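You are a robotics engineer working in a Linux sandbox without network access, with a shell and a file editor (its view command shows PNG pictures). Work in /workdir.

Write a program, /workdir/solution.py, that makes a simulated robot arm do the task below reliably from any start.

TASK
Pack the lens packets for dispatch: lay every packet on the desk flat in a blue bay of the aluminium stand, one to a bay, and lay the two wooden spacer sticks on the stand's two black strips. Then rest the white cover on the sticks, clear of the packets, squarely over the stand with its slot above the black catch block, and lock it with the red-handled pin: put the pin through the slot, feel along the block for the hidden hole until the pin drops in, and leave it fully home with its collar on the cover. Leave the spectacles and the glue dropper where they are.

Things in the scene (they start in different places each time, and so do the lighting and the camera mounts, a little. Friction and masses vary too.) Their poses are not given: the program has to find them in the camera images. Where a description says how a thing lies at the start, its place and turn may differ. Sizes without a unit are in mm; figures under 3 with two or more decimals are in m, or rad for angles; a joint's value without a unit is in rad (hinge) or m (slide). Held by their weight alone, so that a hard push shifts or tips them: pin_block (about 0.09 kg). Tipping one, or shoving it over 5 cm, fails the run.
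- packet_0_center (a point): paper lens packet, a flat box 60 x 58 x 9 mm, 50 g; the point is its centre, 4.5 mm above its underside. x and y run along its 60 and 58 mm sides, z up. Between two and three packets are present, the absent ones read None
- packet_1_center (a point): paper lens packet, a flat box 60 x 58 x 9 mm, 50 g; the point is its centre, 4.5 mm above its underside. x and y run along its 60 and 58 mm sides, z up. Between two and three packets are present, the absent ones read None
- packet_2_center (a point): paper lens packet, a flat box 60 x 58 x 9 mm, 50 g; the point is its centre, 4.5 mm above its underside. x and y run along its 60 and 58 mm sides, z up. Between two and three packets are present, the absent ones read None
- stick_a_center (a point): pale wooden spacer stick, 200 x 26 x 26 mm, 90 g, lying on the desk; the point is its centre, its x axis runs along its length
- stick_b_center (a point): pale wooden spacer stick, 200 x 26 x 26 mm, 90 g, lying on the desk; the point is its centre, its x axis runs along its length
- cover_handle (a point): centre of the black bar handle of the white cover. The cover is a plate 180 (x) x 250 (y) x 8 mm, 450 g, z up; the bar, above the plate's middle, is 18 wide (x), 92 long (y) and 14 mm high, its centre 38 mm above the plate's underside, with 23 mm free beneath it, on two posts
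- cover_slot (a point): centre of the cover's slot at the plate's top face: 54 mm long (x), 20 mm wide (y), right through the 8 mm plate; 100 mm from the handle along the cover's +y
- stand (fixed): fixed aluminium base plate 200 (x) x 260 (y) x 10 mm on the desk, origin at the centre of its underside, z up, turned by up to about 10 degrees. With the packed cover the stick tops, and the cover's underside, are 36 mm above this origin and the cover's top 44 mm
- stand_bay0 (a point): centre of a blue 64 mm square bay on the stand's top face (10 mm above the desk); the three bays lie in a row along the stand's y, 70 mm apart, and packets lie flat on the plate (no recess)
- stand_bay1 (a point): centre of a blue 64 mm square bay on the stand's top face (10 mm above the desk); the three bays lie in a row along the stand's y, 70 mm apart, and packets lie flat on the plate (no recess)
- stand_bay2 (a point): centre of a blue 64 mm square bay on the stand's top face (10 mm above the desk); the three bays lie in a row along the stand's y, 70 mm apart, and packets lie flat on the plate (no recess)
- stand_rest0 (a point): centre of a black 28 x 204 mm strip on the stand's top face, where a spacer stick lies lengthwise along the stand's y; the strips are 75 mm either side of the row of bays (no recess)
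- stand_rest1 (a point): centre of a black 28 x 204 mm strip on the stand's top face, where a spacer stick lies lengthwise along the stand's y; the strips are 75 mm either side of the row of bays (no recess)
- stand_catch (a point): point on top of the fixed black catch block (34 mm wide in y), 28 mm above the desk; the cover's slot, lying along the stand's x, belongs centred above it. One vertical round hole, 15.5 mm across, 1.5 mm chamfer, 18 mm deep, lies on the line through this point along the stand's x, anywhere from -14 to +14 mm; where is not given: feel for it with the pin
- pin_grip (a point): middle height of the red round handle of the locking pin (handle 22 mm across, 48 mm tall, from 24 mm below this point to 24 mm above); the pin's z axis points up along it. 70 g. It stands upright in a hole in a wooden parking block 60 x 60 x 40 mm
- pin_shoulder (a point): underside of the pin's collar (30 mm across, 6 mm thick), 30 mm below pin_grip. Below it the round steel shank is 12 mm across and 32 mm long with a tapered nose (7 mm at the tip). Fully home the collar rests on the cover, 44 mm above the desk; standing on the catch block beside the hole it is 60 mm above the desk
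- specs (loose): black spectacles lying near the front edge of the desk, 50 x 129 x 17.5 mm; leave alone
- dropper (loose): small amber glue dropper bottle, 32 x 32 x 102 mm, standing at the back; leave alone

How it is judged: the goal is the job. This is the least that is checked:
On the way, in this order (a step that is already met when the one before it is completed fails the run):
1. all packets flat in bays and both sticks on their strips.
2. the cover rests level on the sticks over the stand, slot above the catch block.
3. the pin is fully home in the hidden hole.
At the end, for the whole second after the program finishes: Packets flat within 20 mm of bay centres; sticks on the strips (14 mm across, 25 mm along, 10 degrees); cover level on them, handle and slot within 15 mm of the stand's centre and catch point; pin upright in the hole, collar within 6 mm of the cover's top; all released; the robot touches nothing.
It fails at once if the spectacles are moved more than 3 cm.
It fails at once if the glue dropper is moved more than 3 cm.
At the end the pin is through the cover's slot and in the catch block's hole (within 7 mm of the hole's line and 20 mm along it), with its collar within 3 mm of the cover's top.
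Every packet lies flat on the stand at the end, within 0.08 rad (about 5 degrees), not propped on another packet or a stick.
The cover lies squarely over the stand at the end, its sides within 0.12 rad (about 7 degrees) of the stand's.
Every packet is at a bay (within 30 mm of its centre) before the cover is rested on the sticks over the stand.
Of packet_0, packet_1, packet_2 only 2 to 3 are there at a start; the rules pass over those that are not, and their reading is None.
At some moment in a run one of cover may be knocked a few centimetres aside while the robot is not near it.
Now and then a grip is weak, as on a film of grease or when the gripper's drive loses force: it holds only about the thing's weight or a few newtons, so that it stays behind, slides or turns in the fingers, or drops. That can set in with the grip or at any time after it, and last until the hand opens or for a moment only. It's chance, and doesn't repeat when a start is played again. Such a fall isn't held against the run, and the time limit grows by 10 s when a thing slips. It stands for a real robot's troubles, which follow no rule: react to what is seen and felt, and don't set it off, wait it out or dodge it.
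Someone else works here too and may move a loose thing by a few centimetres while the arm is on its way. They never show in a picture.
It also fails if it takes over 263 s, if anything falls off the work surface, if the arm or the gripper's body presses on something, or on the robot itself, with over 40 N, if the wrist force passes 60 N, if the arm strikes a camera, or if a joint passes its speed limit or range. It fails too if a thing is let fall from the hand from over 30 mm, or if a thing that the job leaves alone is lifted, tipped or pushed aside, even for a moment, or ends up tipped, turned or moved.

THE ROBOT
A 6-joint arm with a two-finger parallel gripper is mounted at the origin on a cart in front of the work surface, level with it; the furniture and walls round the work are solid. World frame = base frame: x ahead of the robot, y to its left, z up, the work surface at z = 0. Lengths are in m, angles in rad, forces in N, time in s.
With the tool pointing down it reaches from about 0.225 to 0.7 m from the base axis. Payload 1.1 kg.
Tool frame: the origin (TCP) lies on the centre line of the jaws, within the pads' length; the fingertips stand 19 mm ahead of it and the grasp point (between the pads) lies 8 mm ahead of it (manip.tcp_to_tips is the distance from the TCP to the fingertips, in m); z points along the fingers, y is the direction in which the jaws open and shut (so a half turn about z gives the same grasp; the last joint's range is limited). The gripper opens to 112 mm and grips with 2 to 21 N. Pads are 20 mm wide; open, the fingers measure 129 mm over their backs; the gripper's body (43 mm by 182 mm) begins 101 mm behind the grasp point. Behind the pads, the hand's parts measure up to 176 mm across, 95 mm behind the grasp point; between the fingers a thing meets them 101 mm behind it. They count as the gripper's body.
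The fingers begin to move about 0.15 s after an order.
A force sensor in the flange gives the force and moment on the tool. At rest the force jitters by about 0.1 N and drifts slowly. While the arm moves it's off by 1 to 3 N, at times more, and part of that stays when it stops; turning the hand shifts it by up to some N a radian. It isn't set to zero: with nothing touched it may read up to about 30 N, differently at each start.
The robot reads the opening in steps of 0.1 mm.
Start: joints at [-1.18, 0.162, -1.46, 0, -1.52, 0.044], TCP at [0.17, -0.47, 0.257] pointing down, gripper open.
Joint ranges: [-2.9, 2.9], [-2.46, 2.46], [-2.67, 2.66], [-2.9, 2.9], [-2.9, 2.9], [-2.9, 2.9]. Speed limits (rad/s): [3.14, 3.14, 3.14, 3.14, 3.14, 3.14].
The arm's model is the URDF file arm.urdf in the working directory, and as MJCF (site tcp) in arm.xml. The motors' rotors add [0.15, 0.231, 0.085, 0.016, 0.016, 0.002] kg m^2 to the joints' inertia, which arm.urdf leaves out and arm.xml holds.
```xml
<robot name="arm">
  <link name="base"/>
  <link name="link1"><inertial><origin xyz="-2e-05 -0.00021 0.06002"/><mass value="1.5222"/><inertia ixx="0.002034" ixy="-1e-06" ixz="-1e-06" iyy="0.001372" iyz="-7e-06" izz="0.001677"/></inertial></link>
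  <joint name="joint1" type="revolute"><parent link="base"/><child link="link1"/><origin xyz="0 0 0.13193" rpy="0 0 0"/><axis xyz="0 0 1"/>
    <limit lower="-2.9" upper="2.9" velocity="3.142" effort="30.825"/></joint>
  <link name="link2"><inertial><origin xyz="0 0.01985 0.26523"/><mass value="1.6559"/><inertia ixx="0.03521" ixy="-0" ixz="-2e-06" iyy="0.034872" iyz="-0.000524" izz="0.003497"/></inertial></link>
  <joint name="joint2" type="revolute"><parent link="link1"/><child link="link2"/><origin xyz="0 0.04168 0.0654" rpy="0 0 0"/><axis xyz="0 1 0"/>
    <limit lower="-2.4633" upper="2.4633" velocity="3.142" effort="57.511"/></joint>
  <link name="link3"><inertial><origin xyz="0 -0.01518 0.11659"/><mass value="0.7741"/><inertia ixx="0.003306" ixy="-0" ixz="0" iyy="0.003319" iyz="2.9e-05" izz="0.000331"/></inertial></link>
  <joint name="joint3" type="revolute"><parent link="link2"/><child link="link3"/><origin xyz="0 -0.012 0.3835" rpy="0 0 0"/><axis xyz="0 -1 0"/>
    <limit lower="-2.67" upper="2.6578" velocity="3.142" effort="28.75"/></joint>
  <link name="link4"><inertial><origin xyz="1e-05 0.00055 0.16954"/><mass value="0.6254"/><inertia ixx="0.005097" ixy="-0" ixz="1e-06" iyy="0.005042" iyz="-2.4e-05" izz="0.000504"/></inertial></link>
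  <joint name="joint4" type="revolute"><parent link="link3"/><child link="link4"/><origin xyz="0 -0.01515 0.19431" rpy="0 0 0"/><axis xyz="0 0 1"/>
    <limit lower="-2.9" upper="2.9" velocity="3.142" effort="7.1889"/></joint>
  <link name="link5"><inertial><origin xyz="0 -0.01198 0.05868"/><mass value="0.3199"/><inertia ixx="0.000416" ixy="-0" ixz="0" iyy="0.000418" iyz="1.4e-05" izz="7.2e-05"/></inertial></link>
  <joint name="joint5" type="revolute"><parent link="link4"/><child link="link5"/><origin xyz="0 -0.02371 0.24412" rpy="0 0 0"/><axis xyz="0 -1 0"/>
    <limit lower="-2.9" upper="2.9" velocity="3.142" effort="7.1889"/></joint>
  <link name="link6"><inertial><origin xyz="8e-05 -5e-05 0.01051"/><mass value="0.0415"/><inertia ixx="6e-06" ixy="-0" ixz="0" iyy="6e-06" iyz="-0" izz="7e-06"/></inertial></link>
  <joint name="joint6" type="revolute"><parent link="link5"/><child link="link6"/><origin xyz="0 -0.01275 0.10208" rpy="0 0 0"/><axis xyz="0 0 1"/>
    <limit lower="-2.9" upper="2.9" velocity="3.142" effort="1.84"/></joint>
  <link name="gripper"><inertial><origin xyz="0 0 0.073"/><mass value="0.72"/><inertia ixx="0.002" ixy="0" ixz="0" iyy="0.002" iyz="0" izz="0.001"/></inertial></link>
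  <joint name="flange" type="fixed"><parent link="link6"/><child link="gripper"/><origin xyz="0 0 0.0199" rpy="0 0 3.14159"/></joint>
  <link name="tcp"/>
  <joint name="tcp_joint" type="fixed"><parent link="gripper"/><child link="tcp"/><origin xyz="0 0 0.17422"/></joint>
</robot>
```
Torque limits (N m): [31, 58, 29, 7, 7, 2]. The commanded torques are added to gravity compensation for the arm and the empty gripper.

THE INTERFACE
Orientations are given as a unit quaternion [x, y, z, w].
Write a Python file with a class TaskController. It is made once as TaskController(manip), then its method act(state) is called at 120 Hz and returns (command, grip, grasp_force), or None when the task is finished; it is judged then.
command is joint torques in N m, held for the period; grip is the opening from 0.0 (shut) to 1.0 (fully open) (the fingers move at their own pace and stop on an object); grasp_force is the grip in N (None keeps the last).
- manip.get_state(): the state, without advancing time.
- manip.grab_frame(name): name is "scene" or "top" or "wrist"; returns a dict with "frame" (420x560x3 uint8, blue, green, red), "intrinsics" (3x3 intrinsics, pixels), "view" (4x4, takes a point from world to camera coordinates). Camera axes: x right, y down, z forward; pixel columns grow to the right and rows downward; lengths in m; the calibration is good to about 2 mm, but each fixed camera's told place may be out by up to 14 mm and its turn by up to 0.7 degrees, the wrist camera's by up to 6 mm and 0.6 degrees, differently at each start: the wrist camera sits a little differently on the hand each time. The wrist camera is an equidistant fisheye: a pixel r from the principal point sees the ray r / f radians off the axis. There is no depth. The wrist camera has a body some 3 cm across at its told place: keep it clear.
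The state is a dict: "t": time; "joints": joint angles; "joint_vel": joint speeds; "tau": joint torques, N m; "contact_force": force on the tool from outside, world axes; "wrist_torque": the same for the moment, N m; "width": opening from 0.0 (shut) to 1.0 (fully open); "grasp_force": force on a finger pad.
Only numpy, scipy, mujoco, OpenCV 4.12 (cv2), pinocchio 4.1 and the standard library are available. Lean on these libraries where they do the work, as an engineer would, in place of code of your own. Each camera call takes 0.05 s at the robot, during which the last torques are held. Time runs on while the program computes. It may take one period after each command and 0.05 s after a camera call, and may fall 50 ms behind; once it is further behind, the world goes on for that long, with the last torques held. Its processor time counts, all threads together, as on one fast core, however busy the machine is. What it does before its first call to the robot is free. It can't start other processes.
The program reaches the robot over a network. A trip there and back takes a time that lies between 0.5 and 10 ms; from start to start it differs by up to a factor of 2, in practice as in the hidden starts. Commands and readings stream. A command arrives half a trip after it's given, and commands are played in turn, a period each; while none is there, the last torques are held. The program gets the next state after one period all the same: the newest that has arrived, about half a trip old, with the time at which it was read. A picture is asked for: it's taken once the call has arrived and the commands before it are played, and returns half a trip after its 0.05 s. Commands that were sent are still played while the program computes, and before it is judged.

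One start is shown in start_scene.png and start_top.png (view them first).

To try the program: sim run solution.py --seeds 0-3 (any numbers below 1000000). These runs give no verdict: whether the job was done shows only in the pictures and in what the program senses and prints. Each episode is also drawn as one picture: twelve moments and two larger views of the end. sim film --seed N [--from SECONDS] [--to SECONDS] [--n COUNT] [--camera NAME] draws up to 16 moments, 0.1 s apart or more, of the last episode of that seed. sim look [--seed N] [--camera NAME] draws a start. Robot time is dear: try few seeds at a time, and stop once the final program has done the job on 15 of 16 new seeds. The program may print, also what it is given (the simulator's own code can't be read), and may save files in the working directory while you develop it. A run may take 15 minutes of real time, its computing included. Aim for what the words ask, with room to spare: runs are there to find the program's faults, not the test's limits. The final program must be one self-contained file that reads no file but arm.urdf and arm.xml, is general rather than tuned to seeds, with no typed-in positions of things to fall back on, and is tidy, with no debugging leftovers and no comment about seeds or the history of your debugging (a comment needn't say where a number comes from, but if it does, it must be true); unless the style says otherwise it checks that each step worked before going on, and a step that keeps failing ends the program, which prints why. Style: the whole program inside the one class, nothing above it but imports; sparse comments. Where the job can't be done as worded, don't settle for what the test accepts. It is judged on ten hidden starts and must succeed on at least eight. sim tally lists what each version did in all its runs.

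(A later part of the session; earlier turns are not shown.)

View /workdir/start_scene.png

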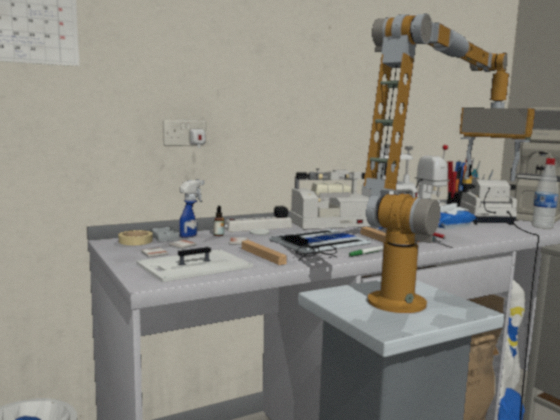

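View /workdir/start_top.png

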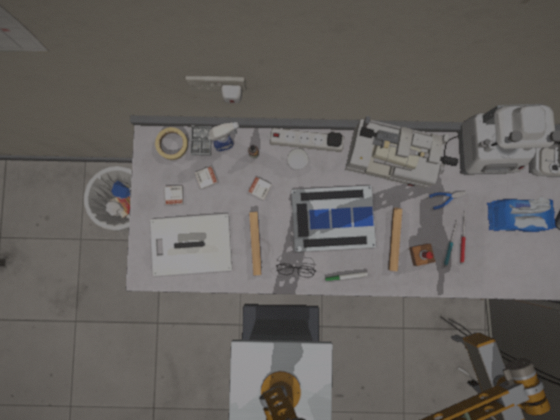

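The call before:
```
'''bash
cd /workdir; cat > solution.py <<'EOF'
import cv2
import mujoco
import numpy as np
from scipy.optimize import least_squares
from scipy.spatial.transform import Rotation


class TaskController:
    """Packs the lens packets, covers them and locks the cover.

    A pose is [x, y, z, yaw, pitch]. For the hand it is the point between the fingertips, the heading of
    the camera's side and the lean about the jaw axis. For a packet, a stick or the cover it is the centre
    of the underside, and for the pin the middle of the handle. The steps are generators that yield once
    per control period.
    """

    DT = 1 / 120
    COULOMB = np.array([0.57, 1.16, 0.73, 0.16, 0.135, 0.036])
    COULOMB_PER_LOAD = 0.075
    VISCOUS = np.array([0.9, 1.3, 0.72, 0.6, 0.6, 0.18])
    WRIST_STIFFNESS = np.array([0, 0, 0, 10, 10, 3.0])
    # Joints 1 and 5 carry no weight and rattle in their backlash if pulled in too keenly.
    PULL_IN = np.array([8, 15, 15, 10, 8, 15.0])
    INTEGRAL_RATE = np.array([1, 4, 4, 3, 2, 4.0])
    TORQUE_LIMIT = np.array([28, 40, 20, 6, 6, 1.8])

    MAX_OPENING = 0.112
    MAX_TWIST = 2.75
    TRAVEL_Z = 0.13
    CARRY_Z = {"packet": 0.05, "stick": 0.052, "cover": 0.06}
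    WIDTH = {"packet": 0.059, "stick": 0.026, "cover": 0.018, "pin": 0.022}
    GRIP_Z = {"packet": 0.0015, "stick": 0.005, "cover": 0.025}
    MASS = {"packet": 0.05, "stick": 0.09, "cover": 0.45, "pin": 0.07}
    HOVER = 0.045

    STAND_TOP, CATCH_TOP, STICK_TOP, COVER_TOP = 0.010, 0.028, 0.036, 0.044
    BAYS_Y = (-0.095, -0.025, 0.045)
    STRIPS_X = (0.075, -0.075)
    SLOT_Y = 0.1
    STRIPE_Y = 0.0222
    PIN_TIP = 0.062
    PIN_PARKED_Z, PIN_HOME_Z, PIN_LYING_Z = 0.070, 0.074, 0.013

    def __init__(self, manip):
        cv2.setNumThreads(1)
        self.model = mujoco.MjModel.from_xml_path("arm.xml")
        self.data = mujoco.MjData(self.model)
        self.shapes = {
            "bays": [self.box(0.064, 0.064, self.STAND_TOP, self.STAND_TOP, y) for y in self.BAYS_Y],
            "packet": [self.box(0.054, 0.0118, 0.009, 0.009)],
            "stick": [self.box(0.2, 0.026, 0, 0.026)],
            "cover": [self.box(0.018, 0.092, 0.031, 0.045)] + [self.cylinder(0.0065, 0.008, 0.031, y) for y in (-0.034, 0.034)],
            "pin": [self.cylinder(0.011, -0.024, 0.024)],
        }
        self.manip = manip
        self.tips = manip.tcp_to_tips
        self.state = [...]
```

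View /tmp/a.png

```text
[ 0.558  -0.1662  0.     -0.1203  0.    ]
cal [ 0.5561 -0.1683  0.     -0.1257  0.    ] [-0.5358 -2.373   3.2566] [[-0.0024  0.001  -0.0057]] 0.18563127517700195
cal [ 0.5561 -0.1684  0.     -0.1256  0.    ] [-0.4858 -2.4457  3.2987] [[-0.0026  0.0008 -0.0058]] 0.20098638534545898
cal [ 0.5561 -0.1683  0.     -0.1257  0.    ] [-0.4907 -2.4309  3.2794] [[-0.0025  0.0008 -0.0058]] 0.28968095779418945
0 stick 0.66 [ 504.8 -357.2   -8.5] [158.9   0. ] 
0 stick 0.63 [ 504.9 -357.9  -11.4] [158.9   0. ] 
0 pin 0.87 [ 519.3 -476.6   56.6] [-0.2  0. ] 
   t 0.31
1 stick 0.91 [447.8 143.2  -0.2] [7.3 0. ] 
1 stick 0.62 [ 481.8 -356.8  -10.7] [158.8   0. ] 
1 stick 0.88 [447.7 143.3  -0.6] [7.3 0. ] 
1 stick 0.59 [ 481.  -358.4  -12.6] [158.8   0. ] 
1 cover 0.66 [406.5 334.2  -4.7] [1.9 0. ] 0.0
1 cover 0.66 [410.4 327.8   2. ] [2.2 0. ] 0.0
   t 0.31
2 packet 0.85 [714.7 170.3  -4.5] [59.  0.] 
2 stick 0.90 [447.3 142.3  -0.2] [7.4 0. ] 
2 stick 0.86 [447.4 142.5  -0.1] [7.4 0. ] 
2 cover 0.52 [572.9 -22.8  26.7] [82.5  0. ] 0.0
   t 0.27
3 cover 0.80 [ 626.5 -121.9   -4.1] [-7.2  0. ] 0.0
   t 0.42
4 cover 0.78 [ 493.7 -106.3   25.6] [-7.1  0. ] 0.0
4 cover 0.63 [ 624.6 -120.8   -5.9] [-7.3  0. ] 0.0
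   t 0.29
   t 0.21
6 cover 0.55 [ 567.  -112.9   77.3] [82.9  0. ] 0.0
6 cover 0.69 [ 495.2 -136.8   35. ] [-7.2  0. ] -1.026253
6 cover 0.53 [ 566.8 -114.7   81.7] [82.7  0. ] 0.0
6 cover 0.57 [ 690.3 -236.4   -6.6] [-12.1   0. ] 0.0
   t 0.49
7 cover 0.68 [ 493.4 -132.5   10.1] [-7.2  0. ] 0.0
   t 0.14
8 stick 0.82 [ 488.6 -347.8   -0.9] [158.8   0. ] 
8 stick 0.76 [ 488.4 -348.    -0.2] [158.8   0. ] 
8 pin 0.96 [ 527.2 -469.5   57.4] [3.9 0. ] 
   t 0.15
9 packet 0.88 [715.1 169.7  -7.2] [59.  0.] 
   t 0.10
10 cover 0.67 [408.1 332.6  -3.1] [2.2 0. ] 0.0
   t 0.17
[ 0.5312 -0.0997  0.      0.1385  0.    ]
cal [ 0.5343 -0.1036  0.      0.1345  0.    ] [-4.3924  2.4305 -1.2767] [[-0.0025 -0.0001 -0.0034]] 0.19271087646484375
cal [ 0.5343 -0.1036  0.      0.1346  0.    ] [-4.3862  2.432  -1.2135] [[-0.0025 -0.0001 -0.0034]] 0.1916663646697998
cal [ 0.5343 -0.1036  0.      0.1344  0.    ] [-4.4934  2.4395 -1.309 ] [[-0.0025  0.0003 -0.0034]] 0.36359477043151855
0 stick 0.79 [433.6  79.    1.7] [175.4   0. ] 
0 stick 0.81 [ 516.9 -356.3   -5.2] [149.4   0. ] 
0 stick 0.74 [433.9  78.2   2.8] [175.5   0. ] 
0 stick 0.81 [ 516.8 -357.5   -8.8] [149.4   0. ] 
0 cover 0.50 [530.4 -55.4  54.1] [-82.6   0. ] -0.81801295
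0 pin 0.87 [ 427.3 -456.4   60.1] [-5.4  0. ] 
   t 0.20
1 packet 0.76 [733.  156.   -5.4] [133.9   0. ] 
1 stick 0.84 [431.3  81.1  -4.2] [175.4   0. ] 
1 stick 0.83 [430.6  81.5  -6.1] [175.5   0. ] 
1 cover 0.73 [417.7 282.6  -7.1] [6.9 0. ] 0.0
1 cover 0.72 [419.3 280.3  -4.5] [7.3 0. ] 0.0
   t 0.14
2 packet 0.68 [733.6 152.1  -6.6] [134.1   0. ] 
2 stick 0.96 [432.6  79.9  -0.7] [175.4   0. ] 
2 stick 0.90 [432.6  80.   -0.1] [175.4   0. ] 
2 cover 0.68 [463.8 -43.4  -0.9] [7.9 0. ] 0.0
2 cover 0.65 [601.5 -12.2   3.4] [7.6 0. ] 0.0
   t 0.16
   t 0.17
4 cover 0.51 [520.7 -15.4  -3. ] [98.1  0. ] 0.0
   t 0.12
5 cover 0.55 [524.7 -54.8  65.8] [-82.1   0. ] 0.0
5 cover 0.55 [524.8 -56.   67.9] [-82.2   0. ] 0.0
   t 0.25
6 cover 0.64 [461.6 -72.1  10.3] [7.3 0. ] 0.0
   t 0.15
7 cover 0.52 [463.2 -75.4   7.2] [7.7 0. ] 0.0
7 cover 0.61 [ 603.  -149.    -0.3] [8. 0.] 0.0
7 cover 0.65 [ 600.9 -149.6    4.2] [7.8 0. ] 0.0
   t 0.14
8 stick 0.79 [ 517.2 -355.1   -0.1] [149.6   0. ] 
8 stick 0.76 [ 517.1 -354.8   -0.7] [149.6   0. ] 
8 pin 0.93 [ 432.1 -451.1   62.1] [-1.  0.] 
   t 0.06
9 packet 0.65 [733.4 152.   -6.3] [134.2   0. ] 
9 cover 0.51 [530.1  16.7  -3.1] [-82.4   0. ] -0.76582336
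9 cover 0.55 [532.8  22.8   3. ] [-82.5   0. ] -0.74611044
   t 0.10
   t 0.08
[ 0.5171 -0.1754  0.     -0.1281  0.    ]
cal [ 0.5207 -0.174   0.     -0.1229  0.    ] [-2.8074  1.6434 -1.8557] [[-0.0019  0.0049  0.0063]] 0.16068673133850098
cal [ 0.5207 -0.174   0.     -0.1227  0.    ] [-2.7821  1.7925 -1.8518] [[-0.0015  0.0049  0.0063]] 0.16246795654296875
cal [ 0.5207 -0.174   0.     -0.1227  0.    ] [-2.7794  1.7938 -1.8595] [[-0.0015  0.0049  0.0062]] 0.2253589630126953
0 stick 0.83 [451.3  47.1   1.9] [170.7   0. ] 
0 stick 0.87 [ 495.  -369.     0.6] [2. 0.] 
0 stick 0.79 [452.1  45.7   2.7] [170.9   0. ] 
0 stick 0.85 [ 495.3 -369.1   -0.7] [1.8 0. ] 
0 pin 0.86 [ 486.7 -458.2   56.4] [14.5  0. ] 
   t 0.27
1 stick 0.63 [474.3  44.5  -2.7] [170.7   0. ] 
1 stick 0.63 [475.1  44.4  -5.3] [170.8   0. ] 
1 cover 0.61 [417.7 260.9  -2.3] [8.7 0. ] -2.5182035
1 cover 0.64 [423.3 252.9   7.7] [8.9 0. ] -2.5311093
   t 0.26
2 stick 0.81 [452.3  50.    3.7] [170.8   0. ] 
2 stick 0.78 [452.3  50.2   3.5] [170.7   0. ] 
   t 0.26
   t 0.21
   t 0.09
5 stick 0.75 [449.1  58.7 -14.6] [170.9   0. ] 
   t 0.30
6 cover 0.59 [ 692.1 -237.2   -9.7] [-12.   0.] 0.0
   t 0.18
7 cover 0.53 [ 513.3 -119.2   60.6] [82.8  0. ] 0.0
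7 cover 0.53 [ 513.  -120.4   62.8] [82.8  0. ] 0.0
   t 0.16
8 stick 0.89 [ 494.1 -368.9   -0.5] [1.9 0. ] 
8 stick 0.85 [ 494.1 -368.9   -0.9] [1.8 0. ] 
8 pin 0.93 [ 496.1 -451.    51.1] [-9.  0.] 
   t 0.07
9 stick 0.67 [472.7  32.6 -15.1] [170.8   0. ] 
9 stick 0.66 [475.6  30.2 -18. ] [170.8   0. ] 
   t 0.13
   t 0.04
```

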